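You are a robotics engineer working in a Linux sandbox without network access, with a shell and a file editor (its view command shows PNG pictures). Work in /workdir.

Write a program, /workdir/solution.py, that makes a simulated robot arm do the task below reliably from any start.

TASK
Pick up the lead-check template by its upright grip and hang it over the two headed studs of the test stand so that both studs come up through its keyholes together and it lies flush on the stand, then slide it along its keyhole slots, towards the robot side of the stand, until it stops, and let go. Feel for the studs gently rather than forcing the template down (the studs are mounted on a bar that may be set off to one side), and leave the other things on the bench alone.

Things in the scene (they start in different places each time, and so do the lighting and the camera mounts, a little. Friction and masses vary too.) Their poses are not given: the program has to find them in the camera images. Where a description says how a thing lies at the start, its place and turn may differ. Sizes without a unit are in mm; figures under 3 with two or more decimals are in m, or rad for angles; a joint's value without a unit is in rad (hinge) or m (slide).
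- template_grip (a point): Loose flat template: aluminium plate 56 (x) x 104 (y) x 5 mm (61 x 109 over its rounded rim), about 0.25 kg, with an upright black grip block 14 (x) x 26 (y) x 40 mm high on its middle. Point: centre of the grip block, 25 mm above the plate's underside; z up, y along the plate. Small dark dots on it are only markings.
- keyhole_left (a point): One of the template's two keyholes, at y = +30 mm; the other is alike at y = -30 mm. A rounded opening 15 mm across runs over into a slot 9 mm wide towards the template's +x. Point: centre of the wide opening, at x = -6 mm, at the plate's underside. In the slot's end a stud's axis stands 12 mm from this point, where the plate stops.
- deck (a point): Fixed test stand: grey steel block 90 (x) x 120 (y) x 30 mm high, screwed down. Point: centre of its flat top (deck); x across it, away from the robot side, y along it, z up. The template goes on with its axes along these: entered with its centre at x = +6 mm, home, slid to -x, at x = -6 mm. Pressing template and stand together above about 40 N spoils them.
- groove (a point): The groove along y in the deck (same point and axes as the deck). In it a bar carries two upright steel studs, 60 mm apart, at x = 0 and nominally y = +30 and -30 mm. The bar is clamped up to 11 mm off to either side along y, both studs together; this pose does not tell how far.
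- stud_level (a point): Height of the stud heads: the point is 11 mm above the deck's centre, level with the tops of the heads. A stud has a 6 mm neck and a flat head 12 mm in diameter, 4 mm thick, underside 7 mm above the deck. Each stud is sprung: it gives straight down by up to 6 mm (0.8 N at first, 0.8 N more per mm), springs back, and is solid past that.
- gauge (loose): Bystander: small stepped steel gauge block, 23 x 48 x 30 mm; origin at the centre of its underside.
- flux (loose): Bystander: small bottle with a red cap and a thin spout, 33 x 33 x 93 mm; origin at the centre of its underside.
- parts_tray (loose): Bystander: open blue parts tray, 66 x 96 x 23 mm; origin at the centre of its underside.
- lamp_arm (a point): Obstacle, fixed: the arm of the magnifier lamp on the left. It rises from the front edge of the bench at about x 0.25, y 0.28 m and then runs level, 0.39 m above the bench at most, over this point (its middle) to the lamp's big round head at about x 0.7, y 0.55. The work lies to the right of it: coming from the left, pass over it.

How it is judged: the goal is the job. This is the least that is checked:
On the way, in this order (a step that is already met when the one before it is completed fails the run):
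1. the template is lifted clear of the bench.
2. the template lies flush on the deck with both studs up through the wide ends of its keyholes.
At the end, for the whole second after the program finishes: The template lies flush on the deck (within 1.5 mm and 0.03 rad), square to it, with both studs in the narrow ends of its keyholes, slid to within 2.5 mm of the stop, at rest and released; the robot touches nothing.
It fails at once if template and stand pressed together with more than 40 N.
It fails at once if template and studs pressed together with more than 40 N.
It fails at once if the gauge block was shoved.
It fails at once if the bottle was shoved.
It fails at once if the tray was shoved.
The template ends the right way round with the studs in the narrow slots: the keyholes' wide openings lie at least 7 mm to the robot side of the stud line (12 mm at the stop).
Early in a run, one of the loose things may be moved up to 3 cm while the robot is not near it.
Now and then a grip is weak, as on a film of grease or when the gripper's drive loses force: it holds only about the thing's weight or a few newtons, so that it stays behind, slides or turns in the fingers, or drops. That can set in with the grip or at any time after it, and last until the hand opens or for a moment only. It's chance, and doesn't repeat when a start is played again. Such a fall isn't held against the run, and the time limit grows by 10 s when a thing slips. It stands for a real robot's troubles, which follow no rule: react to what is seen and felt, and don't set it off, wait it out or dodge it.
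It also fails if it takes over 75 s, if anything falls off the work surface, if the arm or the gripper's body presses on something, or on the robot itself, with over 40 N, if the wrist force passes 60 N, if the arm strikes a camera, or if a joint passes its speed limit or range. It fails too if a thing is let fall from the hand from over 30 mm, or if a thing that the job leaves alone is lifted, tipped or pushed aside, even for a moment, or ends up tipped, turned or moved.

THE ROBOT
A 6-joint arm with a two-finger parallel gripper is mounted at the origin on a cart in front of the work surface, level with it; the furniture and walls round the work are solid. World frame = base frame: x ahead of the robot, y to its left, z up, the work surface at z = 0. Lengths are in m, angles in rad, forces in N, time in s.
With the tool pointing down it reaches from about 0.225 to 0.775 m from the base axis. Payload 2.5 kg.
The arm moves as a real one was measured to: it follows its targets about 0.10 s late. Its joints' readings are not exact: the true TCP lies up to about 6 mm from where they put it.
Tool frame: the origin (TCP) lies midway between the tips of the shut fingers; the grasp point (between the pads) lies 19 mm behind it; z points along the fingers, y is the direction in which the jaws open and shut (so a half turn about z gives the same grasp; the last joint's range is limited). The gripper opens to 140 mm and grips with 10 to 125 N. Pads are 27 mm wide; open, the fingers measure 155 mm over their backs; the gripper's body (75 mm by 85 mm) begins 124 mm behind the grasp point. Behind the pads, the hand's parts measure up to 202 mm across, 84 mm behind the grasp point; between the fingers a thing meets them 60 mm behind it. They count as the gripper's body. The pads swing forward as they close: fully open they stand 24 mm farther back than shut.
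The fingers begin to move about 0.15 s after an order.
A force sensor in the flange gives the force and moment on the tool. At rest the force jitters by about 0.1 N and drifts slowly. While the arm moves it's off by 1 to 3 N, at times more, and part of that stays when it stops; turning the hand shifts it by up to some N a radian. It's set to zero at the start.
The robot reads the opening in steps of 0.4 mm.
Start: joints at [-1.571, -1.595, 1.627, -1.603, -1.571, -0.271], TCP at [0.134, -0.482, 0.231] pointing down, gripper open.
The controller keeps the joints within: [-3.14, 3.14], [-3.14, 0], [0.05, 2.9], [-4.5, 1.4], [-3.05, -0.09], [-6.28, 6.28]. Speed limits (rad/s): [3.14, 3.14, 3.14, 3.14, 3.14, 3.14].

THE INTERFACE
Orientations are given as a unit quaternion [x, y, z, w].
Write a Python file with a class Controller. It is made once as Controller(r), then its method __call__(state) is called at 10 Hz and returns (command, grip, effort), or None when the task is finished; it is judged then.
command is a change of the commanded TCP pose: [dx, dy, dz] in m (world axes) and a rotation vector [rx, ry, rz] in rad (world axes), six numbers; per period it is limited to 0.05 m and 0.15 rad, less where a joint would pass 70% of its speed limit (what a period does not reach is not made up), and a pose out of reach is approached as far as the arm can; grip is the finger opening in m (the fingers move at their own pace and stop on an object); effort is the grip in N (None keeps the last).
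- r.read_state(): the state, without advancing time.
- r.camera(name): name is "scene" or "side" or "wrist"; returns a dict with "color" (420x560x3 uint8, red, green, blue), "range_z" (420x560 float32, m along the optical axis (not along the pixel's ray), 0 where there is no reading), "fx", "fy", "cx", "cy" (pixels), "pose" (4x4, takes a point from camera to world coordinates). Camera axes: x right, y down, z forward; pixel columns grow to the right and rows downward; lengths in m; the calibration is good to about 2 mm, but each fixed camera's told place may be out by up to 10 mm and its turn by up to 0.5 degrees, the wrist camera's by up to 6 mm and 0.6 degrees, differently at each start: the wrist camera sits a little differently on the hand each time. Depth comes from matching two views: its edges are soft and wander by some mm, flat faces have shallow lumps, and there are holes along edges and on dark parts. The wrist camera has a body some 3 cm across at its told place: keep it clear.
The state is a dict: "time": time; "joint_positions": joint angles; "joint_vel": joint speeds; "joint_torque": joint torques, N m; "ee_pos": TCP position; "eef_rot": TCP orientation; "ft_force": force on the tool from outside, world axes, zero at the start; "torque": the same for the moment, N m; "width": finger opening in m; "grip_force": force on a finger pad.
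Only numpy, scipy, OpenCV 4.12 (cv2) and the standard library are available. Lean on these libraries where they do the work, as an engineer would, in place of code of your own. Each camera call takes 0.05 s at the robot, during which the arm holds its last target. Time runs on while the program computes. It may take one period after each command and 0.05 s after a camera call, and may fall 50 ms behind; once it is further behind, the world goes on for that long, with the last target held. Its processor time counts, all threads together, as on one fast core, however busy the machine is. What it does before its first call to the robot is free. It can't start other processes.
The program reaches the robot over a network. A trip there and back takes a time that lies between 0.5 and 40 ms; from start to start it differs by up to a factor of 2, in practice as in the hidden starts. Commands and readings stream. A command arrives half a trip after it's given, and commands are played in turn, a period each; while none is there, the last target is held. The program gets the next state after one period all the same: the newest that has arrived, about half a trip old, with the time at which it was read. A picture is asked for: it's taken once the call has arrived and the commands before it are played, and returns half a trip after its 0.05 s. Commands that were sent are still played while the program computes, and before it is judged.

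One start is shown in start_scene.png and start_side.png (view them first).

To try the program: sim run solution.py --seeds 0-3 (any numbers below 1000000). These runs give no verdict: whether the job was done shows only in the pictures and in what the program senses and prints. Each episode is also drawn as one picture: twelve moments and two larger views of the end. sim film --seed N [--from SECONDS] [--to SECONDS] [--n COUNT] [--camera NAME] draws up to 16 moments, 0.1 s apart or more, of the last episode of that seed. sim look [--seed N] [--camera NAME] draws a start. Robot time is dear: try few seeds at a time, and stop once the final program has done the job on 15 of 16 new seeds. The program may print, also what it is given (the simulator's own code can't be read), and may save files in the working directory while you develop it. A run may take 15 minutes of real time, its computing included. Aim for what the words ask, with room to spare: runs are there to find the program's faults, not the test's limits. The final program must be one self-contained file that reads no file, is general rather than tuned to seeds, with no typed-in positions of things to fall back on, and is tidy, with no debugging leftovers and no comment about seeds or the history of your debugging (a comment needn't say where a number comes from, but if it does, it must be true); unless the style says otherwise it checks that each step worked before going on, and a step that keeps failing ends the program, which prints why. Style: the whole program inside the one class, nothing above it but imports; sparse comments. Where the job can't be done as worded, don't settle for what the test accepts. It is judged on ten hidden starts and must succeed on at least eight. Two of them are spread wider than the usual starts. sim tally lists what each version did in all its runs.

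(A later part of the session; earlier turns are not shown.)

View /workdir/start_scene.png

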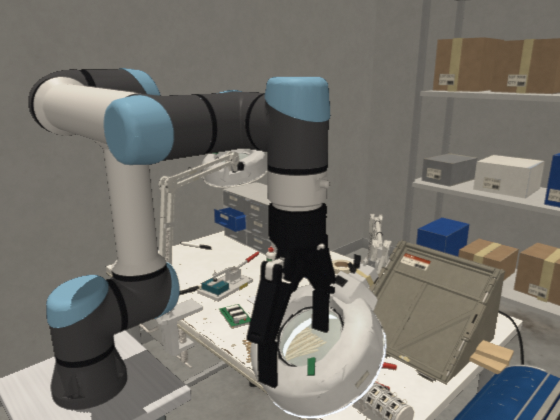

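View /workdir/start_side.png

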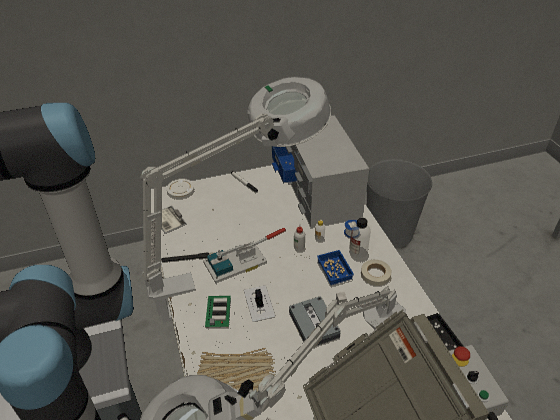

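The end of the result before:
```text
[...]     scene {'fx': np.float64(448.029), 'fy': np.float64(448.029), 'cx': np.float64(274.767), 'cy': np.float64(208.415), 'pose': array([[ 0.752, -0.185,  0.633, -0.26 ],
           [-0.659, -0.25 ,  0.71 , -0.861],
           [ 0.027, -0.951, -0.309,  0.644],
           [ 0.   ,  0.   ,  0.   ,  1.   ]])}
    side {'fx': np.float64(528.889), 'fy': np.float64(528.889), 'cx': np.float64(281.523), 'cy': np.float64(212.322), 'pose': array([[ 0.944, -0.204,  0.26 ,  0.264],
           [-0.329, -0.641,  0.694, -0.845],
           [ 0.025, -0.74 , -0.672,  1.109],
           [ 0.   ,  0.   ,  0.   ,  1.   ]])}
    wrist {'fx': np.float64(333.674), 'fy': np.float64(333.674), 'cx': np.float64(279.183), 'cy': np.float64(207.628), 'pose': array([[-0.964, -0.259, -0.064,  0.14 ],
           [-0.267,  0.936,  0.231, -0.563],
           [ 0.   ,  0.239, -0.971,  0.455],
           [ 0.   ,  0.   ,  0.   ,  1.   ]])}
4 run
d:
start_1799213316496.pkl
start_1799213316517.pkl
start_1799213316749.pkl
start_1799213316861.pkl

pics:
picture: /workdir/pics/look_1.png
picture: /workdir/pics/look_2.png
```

```bash
cd /workdir; cat > u.py <<'E'
import numpy as np, cv2, pickle, glob
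def cloud(c):
    z=c['range_z']; v,u=np.indices(z.shape)
    P=np.stack([(u-c['cx'])/c['fx']*z,(v-c['cy'])/c['fy']*z,z],-1)
    return P@c['pose'][:3,:3].T+c['pose'][:3,3], z>0
def ortho(c,x0,x1,y0,y1,res,z=0):
    xs=np.arange(x1,x0,-res); ys=np.arange(y1,y0,-res)
    X,Y=np.meshgrid(xs,ys,indexing='ij')
    P=np.stack([X,Y,X*0+z],-1); Q=(P-c['pose'][:3,3])@c['pose'][:3,:3]
    u=Q[...,0]/Q[...,2]*c['fx']+c['cx']; v=Q[...,1]/Q[...,2]*c['fy']+c['cy']
    return cv2.remap(c['color'][...,::-1].copy(),u.astype('f4'),v.astype('f4'),cv2.INTER_CUBIC)
E
cat > a1.py <<'E'
from u import *
fs=sorted(glob.glob('d/start_*'))
ims=[]
for f in fs:
    d=pickle.load(open(f,'rb'))
    ims.append(cv2.resize(d['side']['color'][190:420,130:430,::-1],None,fx=3,fy=3,interpolation=cv2.INTER_CUBIC))
cv2.imwrite('o1.png',np.vstack([np.hstack(ims[:2]),np.hstack(ims[2:])]))
d=pickle.load(open(fs[0],'rb'))
res=.003
H=np.full((500,600),-.1)
for n in ('side','scene','wrist'):
    P,ok=cloud(d[n]); P=P[ok]
    i=((1.2-P[:,0])/res).astype(int); j=((0.9-P[:,1])/res).astype(int)
    m=(i>=0)&(i<500)&(j>=0)&(j<600)
    np.maximum.at(H,(i[m],j[m]),P[m,2])
im=cv2.applyColorMap(np.clip((H+.1)/.7*255,0,255).astype('u1'),cv2.COLORMAP_TURBO)
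im=cv2.resize(im,None,fx=2,fy=2,interpolation=0)
for x in np.arange(-.2,1.2,.2):
    r=int((1.2-x)/res*2); cv2.line(im,(0,r),(1200,r),(200,200,200)); cv2.putText(im,'%.1f'%x,(0,r),0,.5,(255,255,255))
for y in np.arange(-.8,.9,.2):
    r=int((.9-y)/res*2); cv2.line(im,(r,0),(r,1000),(200,200,200)); cv2.putText(im,'%.1f'%y,(r,15),0,.5,(255,255,255))
for k in range(8):
    cv2.putText(im,'%.1f'%(k*.1-.1),(1150,100+k*25),0,.6,tuple(int(a) for a in cv2.applyColorMap(np.uint8([[k/7*255]]),cv2.COLORMAP_TURBO)[0,0]),2)
cv2.imwrite('o2.png',im)
cv2.imwrite('o3.png',np.hstack([d['wrist']['color'][...,::-1],d['scene']['color'][...,::-1]]))
E
python3 a1.py
```

View /workdir/o1.png

View /workdir/o2.png

View /workdir/o3.png

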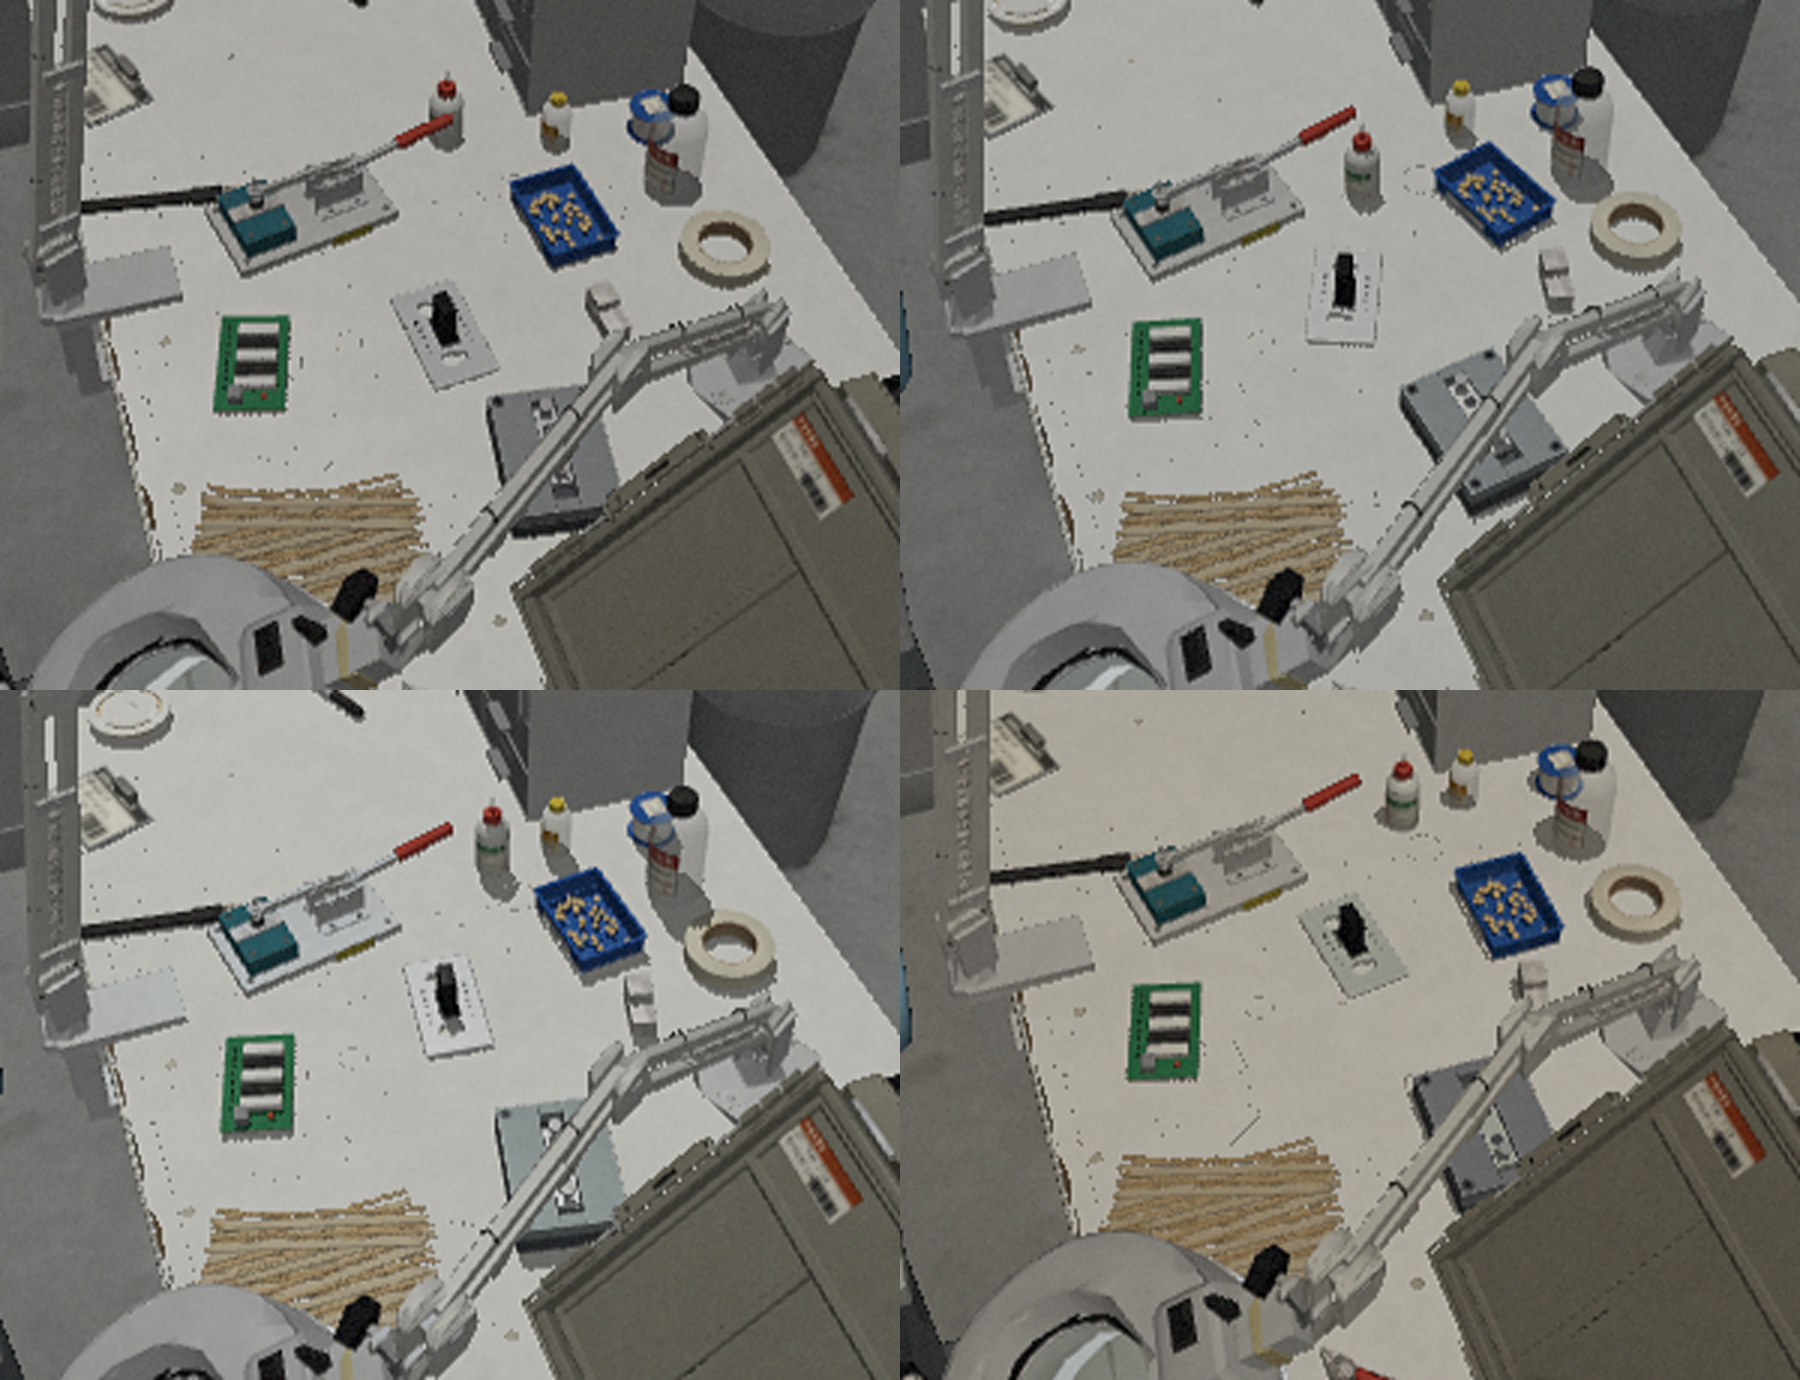

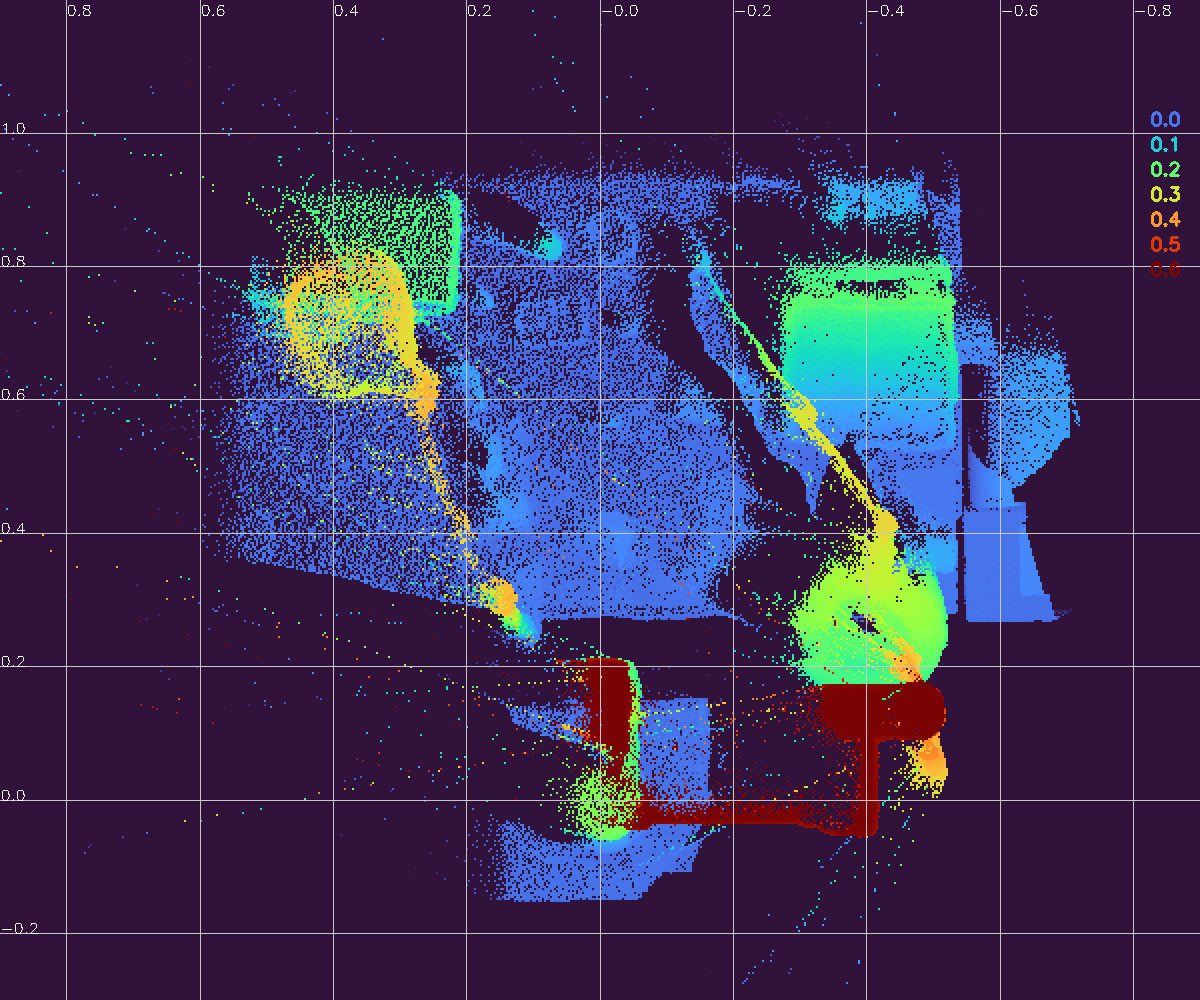

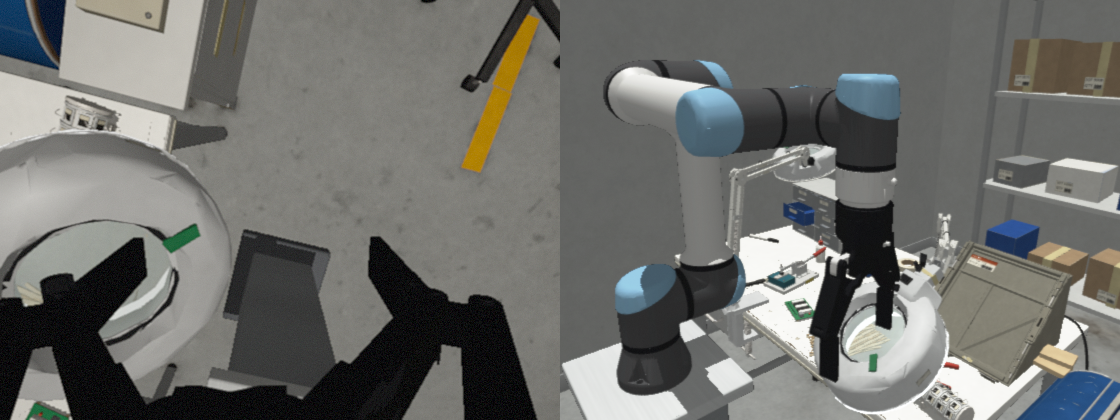

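```bash
cd /workdir; cat > grab2.py <<'E'
import numpy as np, pickle, time
from scipy.spatial.transform import Rotation as Rot
class Controller:
    def __init__(s,r):
        s.r=r; s.g=s.run(); s.grip=.14; s.log=[]
    def __call__(s,st):
        s.st=st
        c=next(s.g,None)
        return None if c is None else (c,s.grip,40)
    def down(s,yaw): return Rot.from_euler('z',yaw)*Rot.from_euler('x',np.pi)
    def move(s,p,R,v=.3,w=1.0,settle=4):
        p=np.array(p,float); d=p-s.p; rv=(R*s.R.inv()).as_rotvec()
        n=int(max(np.linalg.norm(d)/v,np.linalg.norm(rv)/w,.3)*15)+1
        t=np.linspace(0,1,n+1); u=np.diff(t*t*(3-2*t))
        for k in u: yield np.r_[d*k,rv*k]
        s.p=p;s.R=R
        for i in range(settle): yield np.zeros(6)
    def snap(s,names=('wrist',)):
        d={n:s.r.camera(n) for n in names}; d['st']=s.st; s.log.append(d)
        print(np.round(s.st['time'],2),np.round(s.st['ee_pos']-s.p,4),np.round(s.st['joint_positions'],2),np.round(s.st['ft_force'],2),s.st['width'])
    def run(s):
        s.p=s.st['ee_pos'].copy(); s.R=Rot.from_quat(s.st['eef_rot'])
        yield from s.move([s.p[0],s.p[1],.43],s.R,settle=0)
        yield from s.move([.42,-.25,.43],s.down(.2),settle=0)
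        yield from s.move([.55,-.12,.38],s.down(np.pi/2))
        s.snap(('wrist','side','scene'))
        s.grip=.05
        yield from s.move([.55,-.08,.25],s.down(np.pi/2))
        s.snap()
        yield from s.move([.54,-.03,.12],s.down(np.pi/2))
        s.snap()
        yield from s.move([.58,-.15,.12],s.down(np.pi/2))
        s.snap(('wrist','side','scene'))
        s.grip=.0
        yield from s.move([.58,-.17,.08],s.down(np.pi/2),settle=8)
        s.snap()
        pickle.dump(s.log,open('d/v_%d.pkl'%(time.time()*1000),'wb'))
E
sim run grab2.py --seeds 0-2
cat > a2.py <<'E'
from u import *
fs=sorted(glob.glob('d/v_*'))
rows=[]
for f in fs:
    L=pickle.load(open(f,'rb'))
    rows.append(np.vstack([d['wrist']['color'][...,::-1] for d in L]))
cv2.imwrite('o1.png',np.hstack(rows))
E
python3 a2.py
```

View /workdir/o1.png

```text
seed 0: ran (12.28 s)
  peaks (forces smoothed over 0.04 s; joint_speed as a share of its limit): {'wrist_N': 1.65, 'joint_speed': 0.31}
  printed:
    5.79 [ 0.  0. -0.] [-0.46 -1.38  1.   -1.19 -1.57 -2.03] [ -5.66 -16.61   0.21] 0.13986
    7.08 [ 0. -0.  0.] [-0.39 -1.46  1.44 -1.55 -1.57 -1.96] [ -5.42 -15.98   0.23] 0.049896
    8.25 [-0.  0. -0.] [-0.31 -1.45  1.76 -1.88 -1.57 -1.88] [ -5.36 -16.18   0.75] 0.049896
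    9.42 [-0. -0. -0.] [-0.48 -1.31  1.6  -1.86 -1.57 -2.05] [ -5.48 -15.53   0.11] 0.049896
    10.91 [ 0. -0. -0.] [-0.51 -1.27  1.65 -1.95 -1.57 -2.08] [ -5.2  -15.92   0.43] 0.0
seed 1: ran (12.27 s)
  peaks (forces smoothed over 0.04 s; joint_speed as a share of its limit): {'wrist_N': 1.65, 'joint_speed': 0.31}
  printed:
    5.8 [-0.  0.  0.] [-0.46 -1.38  1.   -1.19 -1.57 -2.03] [-5.89  9.85  0.13] 0.13986
    7.08 [ 0. -0.  0.] [-0.39 -1.46  1.44 -1.55 -1.57 -1.96] [-5.22 10.2   0.62] 0.049896
    8.24 [-0.  0. -0.] [-0.31 -1.45  1.76 -1.88 -1.57 -1.88] [-5.36  9.85  0.66] 0.049896
    9.41 [-0. -0. -0.] [-0.48 -1.31  1.6  -1.86 -1.57 -2.05] [-5.57 10.65  0.33] 0.049896
    10.9 [ 0. -0. -0.] [-0.51 -1.27  1.65 -1.95 -1.57 -2.08] [-5.26 10.24  0.32] 0.0
seed 2: ran (12.27 s)
  peaks (forces smoothed over 0.04 s; joint_speed as a share of its limit): {'wrist_N': 1.65, 'joint_speed': 0.31}
  printed:
    5.8 [-0. -0. -0.] [-0.46 -1.38  1.   -1.19 -1.57 -2.03] [-3.76  1.78  0.23] 0.13986
    7.08 [-0.  0.  0.] [-0.39 -1.46  1.44 -1.55 -1.57 -1.96] [-3.5   2.32  0.65] 0.049896
    8.25 [ 0. -0.  0.] [-0.31 -1.45  1.76 -1.88 -1.57 -1.88] [-3.39  2.12  0.6 ] 0.049896
    9.42 [-0. -0. -0.] [-0.48 -1.31  1.6  -1.86 -1.57 -2.05] [-3.77  2.2  -0.23] 0.049896
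    10.9 [-0. -0.  0.] [-0.51 -1.27  1.65 -1.95 -1.57 -2.08] [-3.26  2.31  0.24] 0.0
seed 0 drawn, picture: /workdir/pics/film_7_0.png
seed 1 drawn, picture: /workdir/pics/film_7_1.png
seed 2 drawn, picture: /workdir/pics/film_7_2.png
3 run
```

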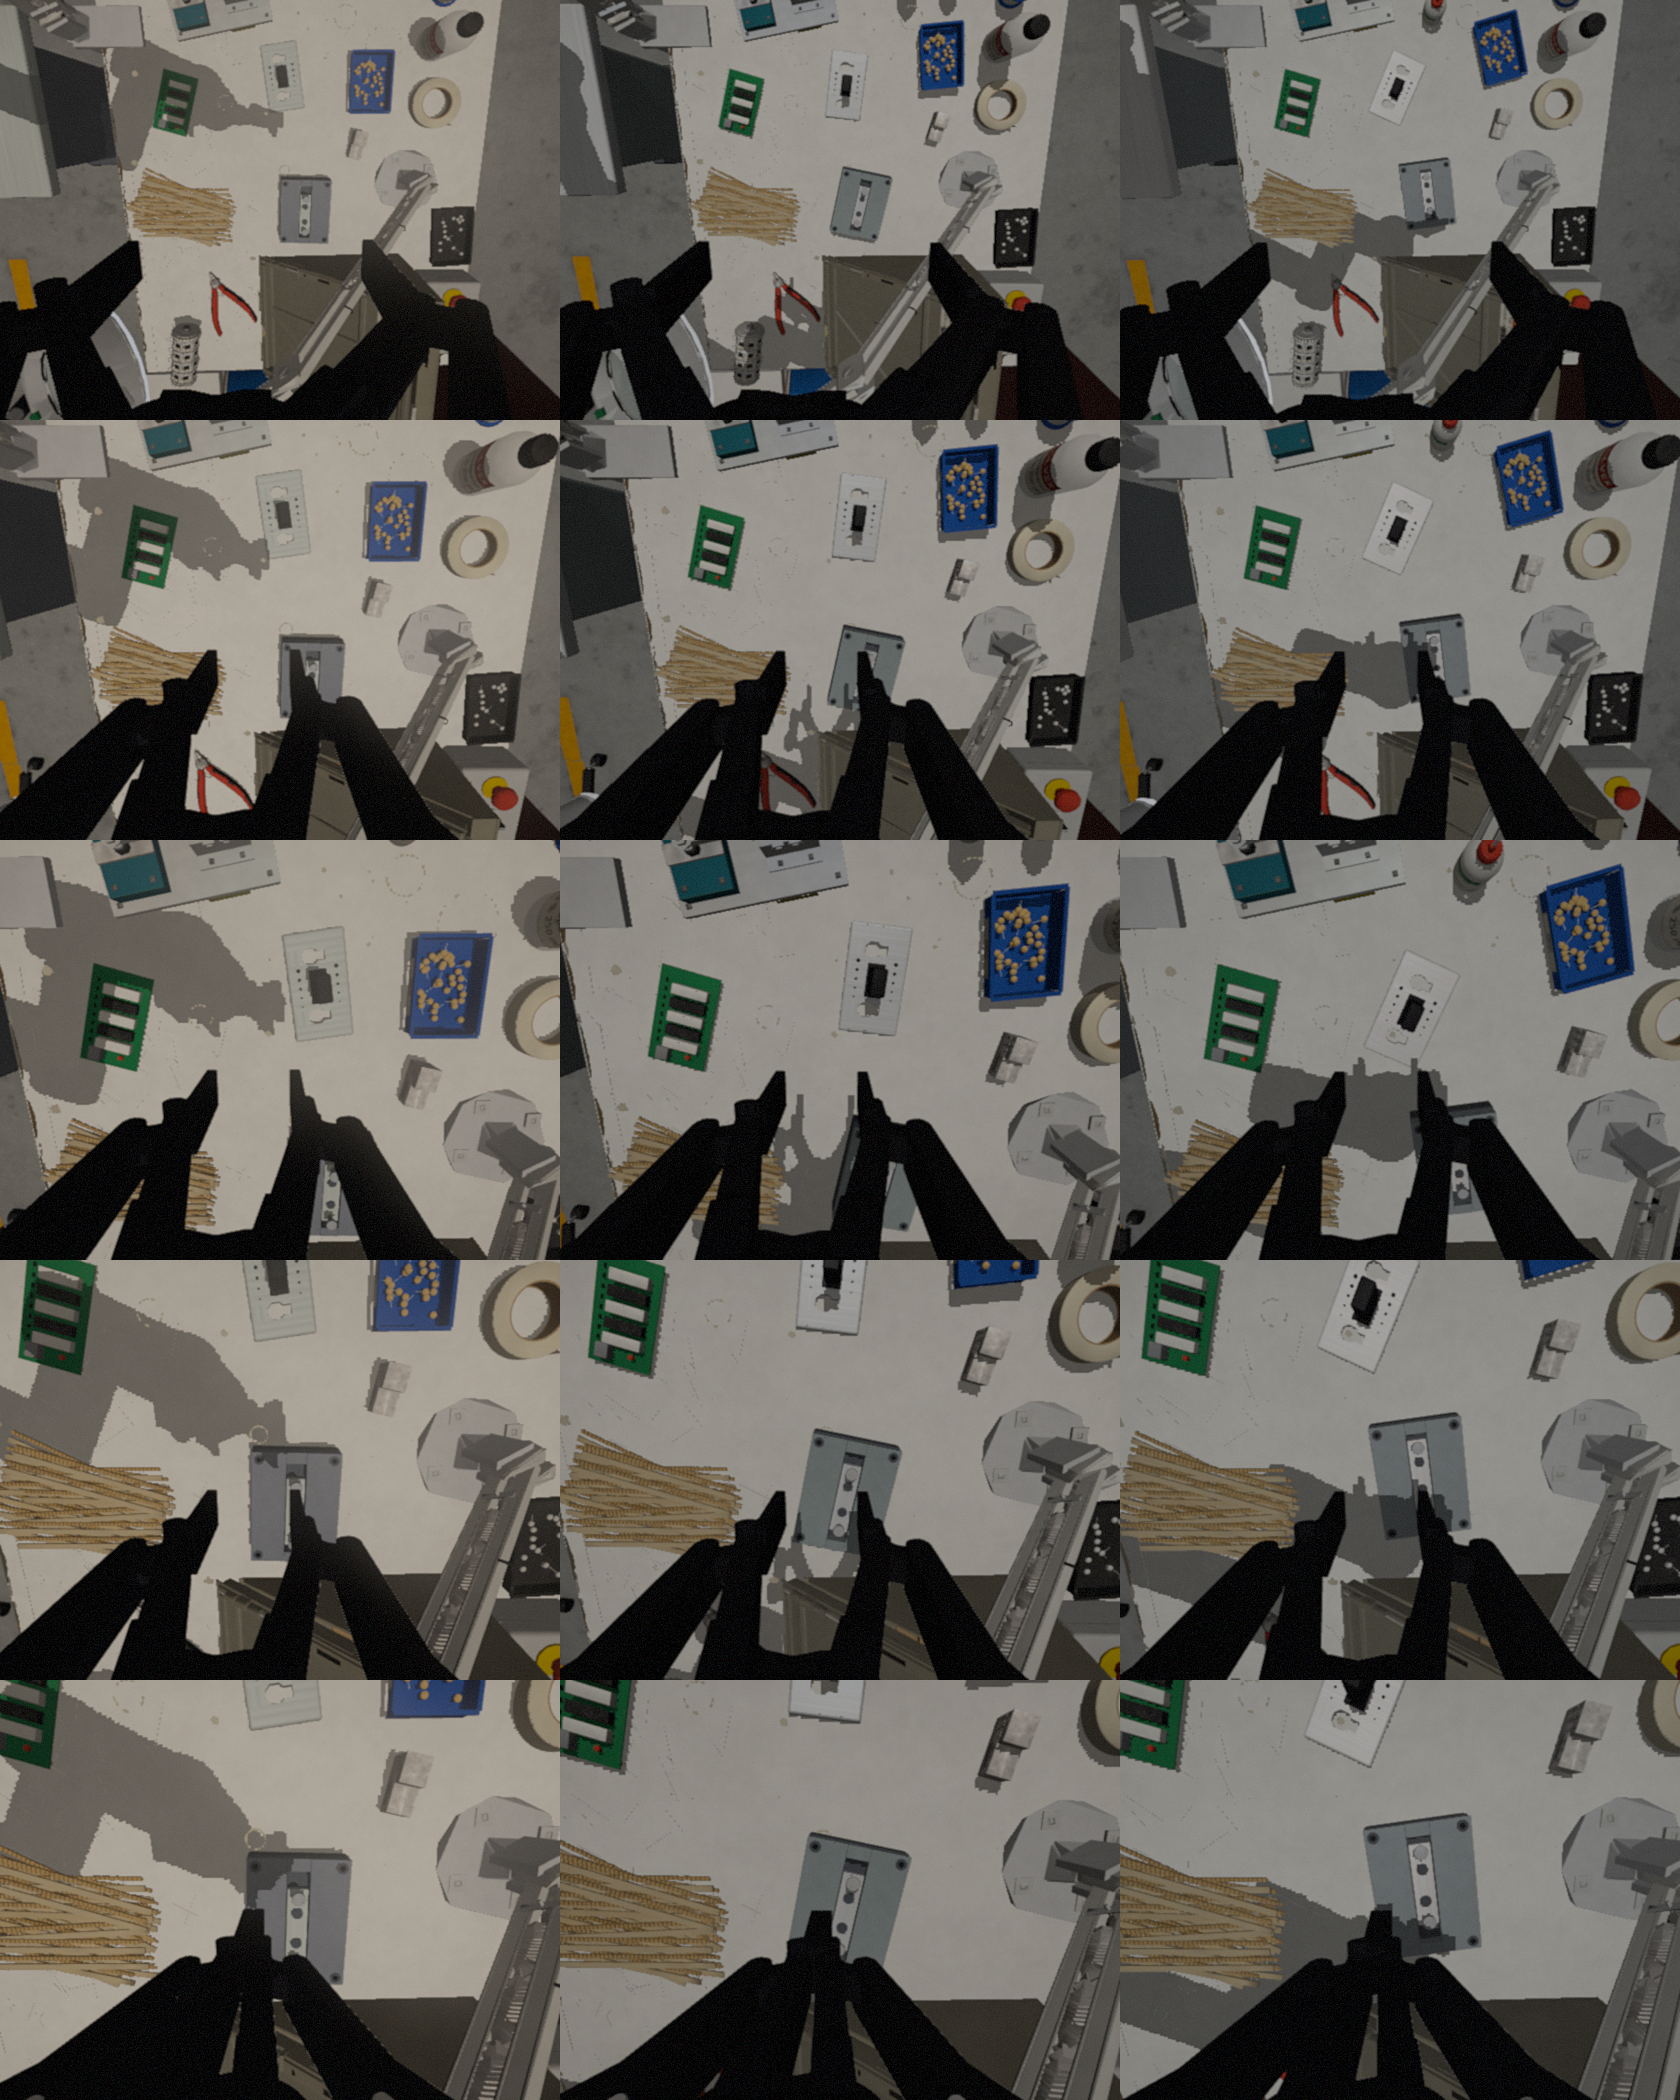

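```bash
cd /workdir; cat > a3.py <<'E'
from u import *
from scipy.spatial.transform import Rotation as Rot
fs=sorted(glob.glob('d/v_*'))
def crop(c,u,v,z0,z1,h=70,k=4):
    P,ok=cloud(c); im=c['color'][v-h:v+h,u-h:u+h,::-1]
    Z=cv2.applyColorMap(np.clip((P[...,2]-z0)/(z1-z0)*255,0,255).astype('u1'),cv2.COLORMAP_TURBO); Z[~ok]=0
    return np.vstack([cv2.resize(np.clip(im*1.3,0,255).astype('u1'),None,fx=k,fy=k,interpolation=cv2.INTER_CUBIC),cv2.resize(Z[v-h:v+h,u-h:u+h],None,fx=k,fy=k,interpolation=0)])
A=[];B=[]
for f,(t,s) in zip(fs,[((318,145),(298,230)),((315,140),(290,220)),((292,168),(302,205))]):
    L=pickle.load(open(f,'rb'))
    A.append(crop(L[2]['wrist'],*t,-.01,.05)); B.append(crop(L[4]['wrist'],*s,.01,.05))
    for d in L:
        R=Rot.from_quat(d['st']['eef_rot']).as_matrix(); T=np.eye(4);T[:3,:3]=R;T[:3,3]=d['st']['ee_pos']
        E=np.linalg.inv(T)@d['wrist']['pose']
        P,ok=cloud(d['wrist']); m=ok&(abs(P[...,2])<.012)
        Q=P[m]
        for i in range(4):
            co=np.linalg.lstsq(np.c_[Q[:,:2]-[.55,-.05],np.ones(len(Q))],Q[:,2],rcond=None)[0]; r=Q[:,2]-np.c_[Q[:,:2]-[.55,-.05],np.ones(len(Q))]@co; Q=Q[abs(r)<2*r.std()]
        print(np.round(E[:3,3],4),np.round(Rot.from_matrix(E[:3,:3]).as_euler('xyz',True),2),np.round(co,4),r.std().round(4))
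cv2.imwrite('o1.png',np.hstack(A));cv2.imwrite('o2.png',np.hstack(B))
E
python3 a3.py
```

View /workdir/o1.png

View /workdir/o2.png

View /workdir/pics/film_7_0.png

```text
[ 0.0795  0.0156 -0.224 ] [-1.384e+01  1.000e-02  9.005e+01] [-0.0077  0.0044 -0.0036] 0.0012
[ 0.0795  0.0156 -0.224 ] [-1.384e+01  1.000e-02  9.005e+01] [-0.0084  0.0036 -0.0037] 0.0011
[ 0.0795  0.0156 -0.224 ] [-1.384e+01  1.000e-02  9.005e+01] [-0.009   0.0035 -0.0036] 0.0009
[ 0.0795  0.0156 -0.224 ] [-1.384e+01  1.000e-02  9.005e+01] [-0.0072  0.0047 -0.0028] 0.001
[ 0.0796  0.0156 -0.224 ] [-1.384e+01  1.000e-02  9.005e+01] [-0.0077  0.0051 -0.0026] 0.0008
[ 0.0796  0.0156 -0.224 ] [-1.384e+01  1.000e-02  9.005e+01] [-0.0008  0.0073 -0.0029] 0.0012
[ 0.0796  0.0156 -0.224 ] [-1.384e+01  1.000e-02  9.005e+01] [-0.0014  0.0066 -0.0035] 0.0011
[ 0.0796  0.0156 -0.224 ] [-1.384e+01  1.000e-02  9.005e+01] [-0.002   0.0066 -0.0041] 0.0009
[ 0.0796  0.0156 -0.224 ] [-1.384e+01  1.000e-02  9.005e+01] [-0.0007  0.007  -0.0032] 0.001
[ 0.0796  0.0156 -0.224 ] [-1.384e+01  1.000e-02  9.005e+01] [-0.0009  0.0075 -0.0032] 0.0008
[ 0.0795  0.0156 -0.224 ] [-1.384e+01  1.000e-02  9.005e+01] [-0.0138  0.0051 -0.0022] 0.0012
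[ 0.0795  0.0156 -0.224 ] [-1.384e+01  1.000e-02  9.005e+01] [-0.0143  0.0047 -0.0024] 0.001
[ 0.0795  0.0156 -0.224 ] [-1.384e+01  1.000e-02  9.005e+01] [-0.015   0.0045 -0.0025] 0.0008
[ 0.0796  0.0156 -0.224 ] [-1.384e+01  1.000e-02  9.005e+01] [-0.0137  0.0048 -0.0015] 0.0009
[ 0.0795  0.0156 -0.224 ] [-1.384e+01  1.000e-02  9.005e+01] [-0.0138  0.0055 -0.0012] 0.0007
```

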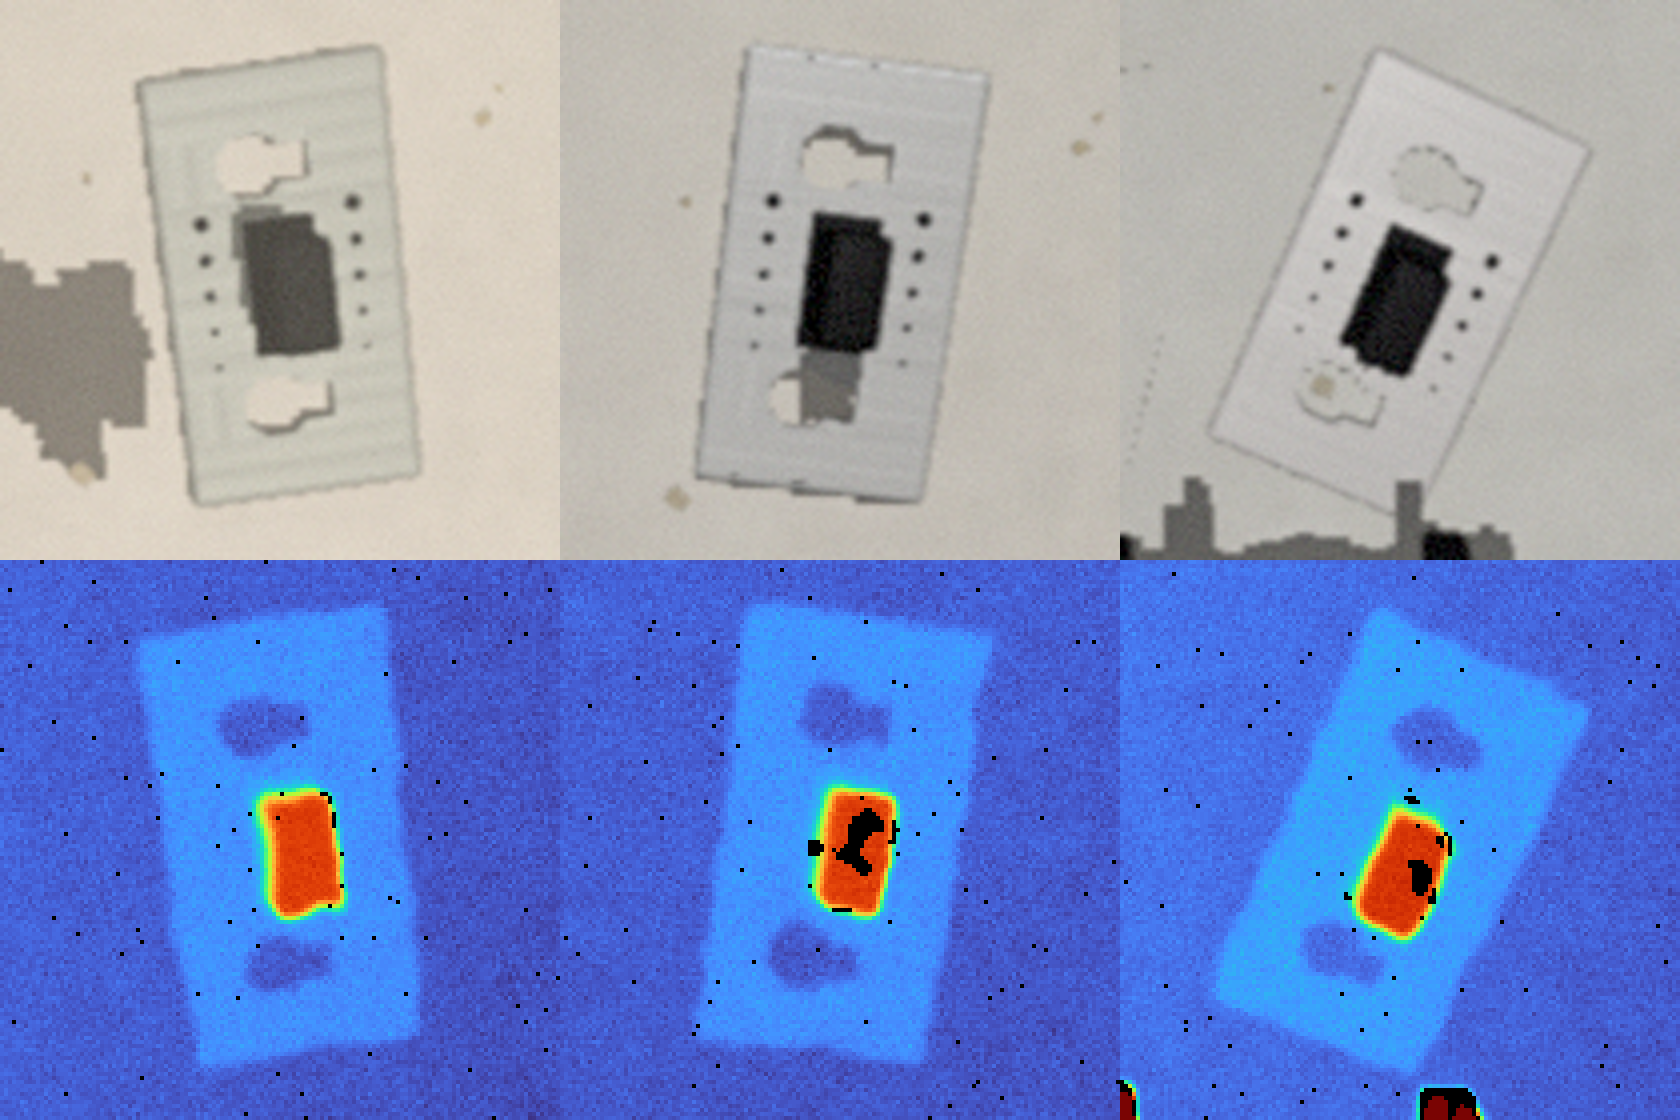

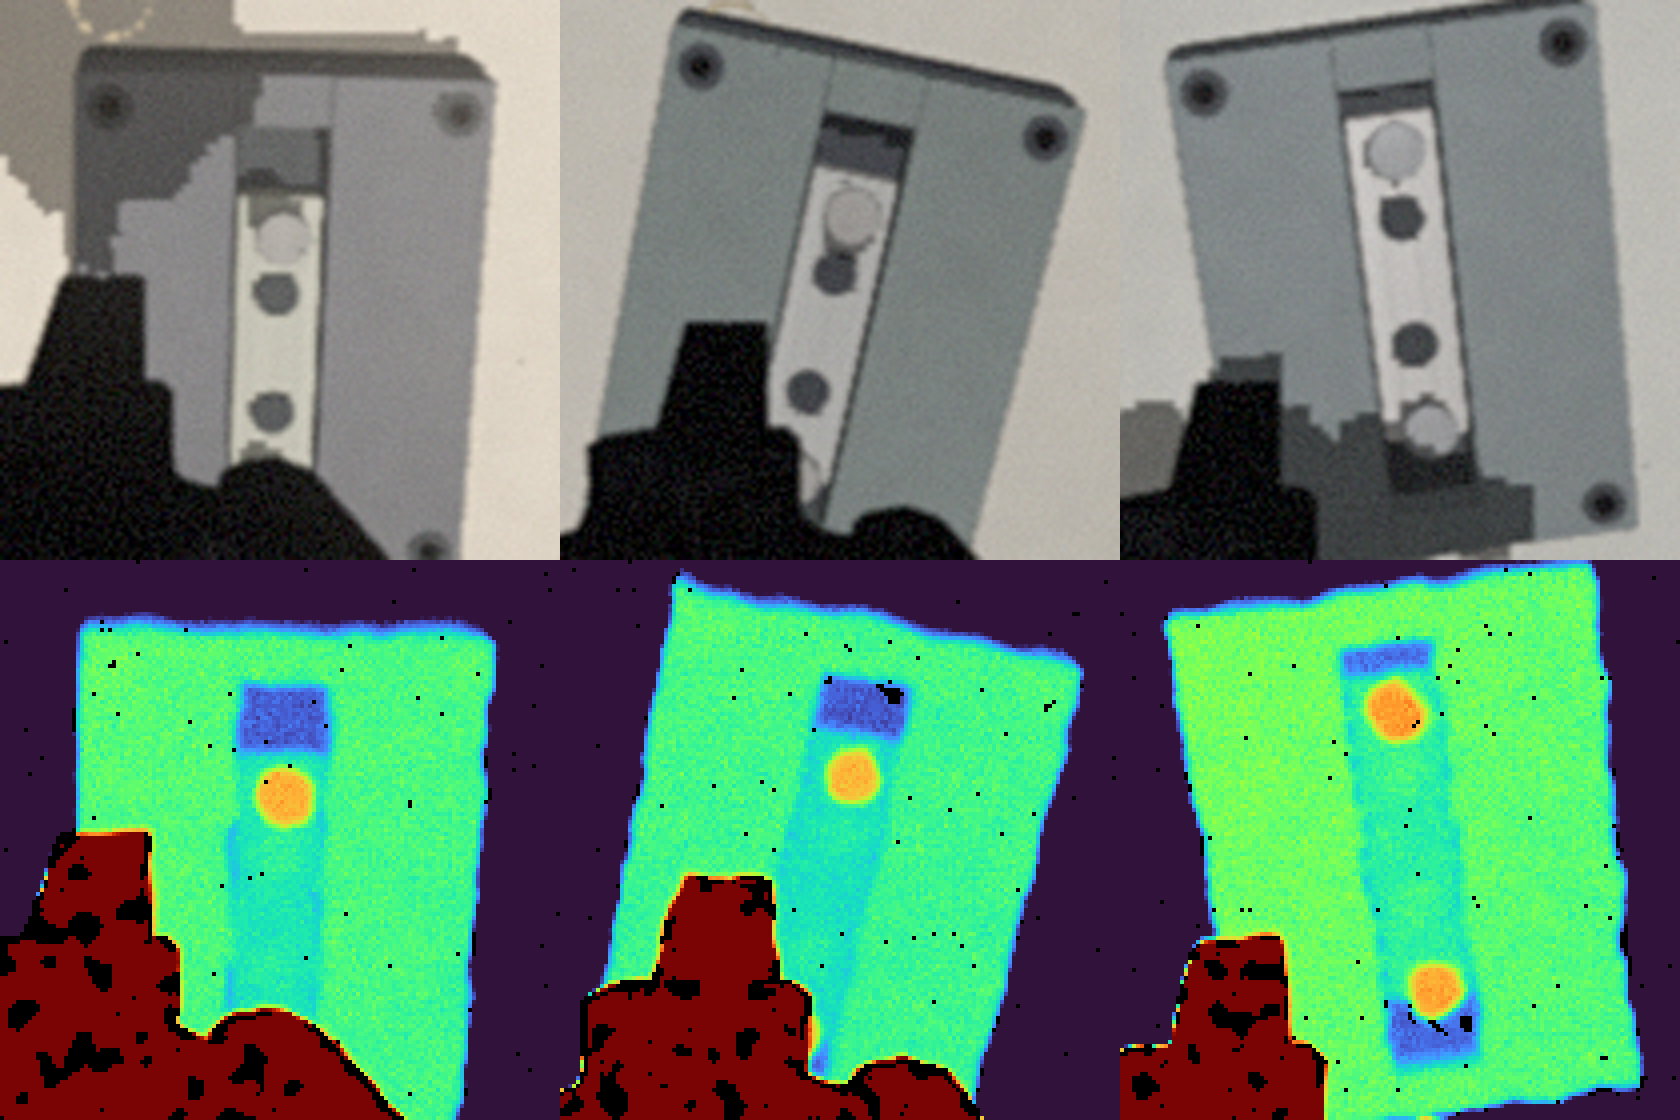

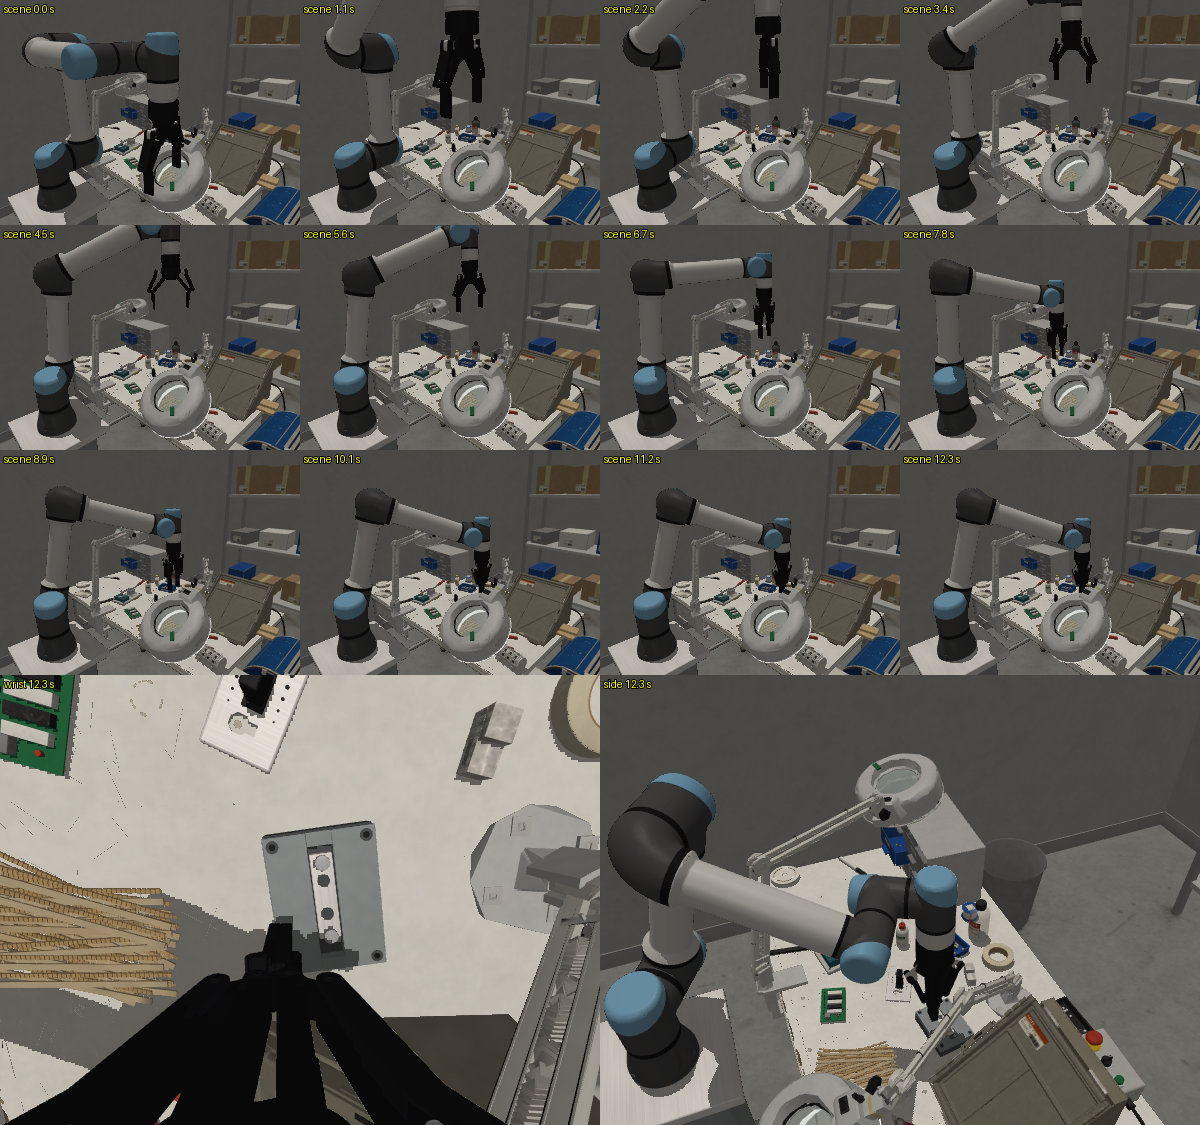

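```bash
cd /workdir; cat > a4.py <<'E'
from u import *
from scipy.spatial.transform import Rotation as Rot
fs=sorted(glob.glob('d/v_*'))
out=[]
for f in fs:
    L=pickle.load(open(f,'rb')); col=[]
    for d in (L[1],L[2]):
        R=Rot.from_quat(d['st']['eef_rot']).as_matrix()
        P,ok=cloud(d['wrist']); Q=(P[ok]-d['st']['ee_pos'])@R*1000
        Q=Q[(Q[:,2]<30)&(Q[:,2]>-130)&(abs(Q[:,1])<90)]
        im=np.zeros((480,560,3),'u1')
        for q in Q: 
            cv2.circle(im,(int(280+q[1]*3),int(390+q[2]*3)),1,tuple(int(a) for a in cv2.applyColorMap(np.uint8([[np.clip((q[0]+20)*4,0,255)]]),cv2.COLORMAP_TURBO)[0,0]),-1)
        cv2.line(im,(0,390),(560,390),(255,255,255));cv2.line(im,(280,0),(280,480),(255,255,255))
        col.append(im)
        for s in (1,-1):
            A=Q[(Q[:,1]*s>0)&(Q[:,2]>-40)&(Q[:,2]<-12)&(abs(Q[:,0])<30)]
            x=np.percentile(A[:,0],[50,70,90]); B=A[A[:,0]>x[1]-2]
            C=Q[(Q[:,1]*s>0)&(abs(Q[:,0]-x[1])<2)&(Q[:,2]>-30)]
            print(s,len(A),x.round(1),np.percentile(B[:,1],[5,50,95]).round(1),np.percentile(C[:,2],[95,99]).round(1))
    out.append(np.vstack(col))
cv2.imwrite('o1.png',np.hstack(out))
E
python3 a4.py
```

View /workdir/o1.png

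```text
1 221 [10.1 10.4 10.8] [23.4 26.1 28.7] [-3.7 -1.9]
-1 362 [ 4.5  9.3 10.2] [-33.8 -30.3 -27.5] [-5.5 -4. ]
1 224 [ 9.6 10.  10.4] [23.4 26.1 28.8] [-7.6 -5.3]
-1 438 [3.6 8.7 9.6] [-33.8 -29.5 -27.4] [-4.6 -2. ]
1 232 [7.6 8.2 8.5] [28.2 31.6 34.7] [-2.8  0.5]
-1 469 [3.5 8.3 9.2] [-28.4 -24.6 -22. ] [-7.3 -5. ]
1 270 [7.8 8.3 8.6] [28.6 31.4 34.4] [-4.6 -1.4]
-1 465 [3.6 8.6 9.3] [-28.5 -24.5 -22.1] [-4.7 -2.8]
1 185 [8.7 9.  9.3] [29.2 31.6 34.5] [-8.  -5.7]
-1 333 [2.8 8.3 9.4] [-28.6 -24.7 -22. ] [-10.2  -5.2]
1 261 [7.4 9.1 9.4] [28.9 31.3 34.5] [-11.4  -8.4]
-1 389 [4.  8.9 9.5] [-27.9 -23.9 -21.8] [-6.6 -1. ]
```

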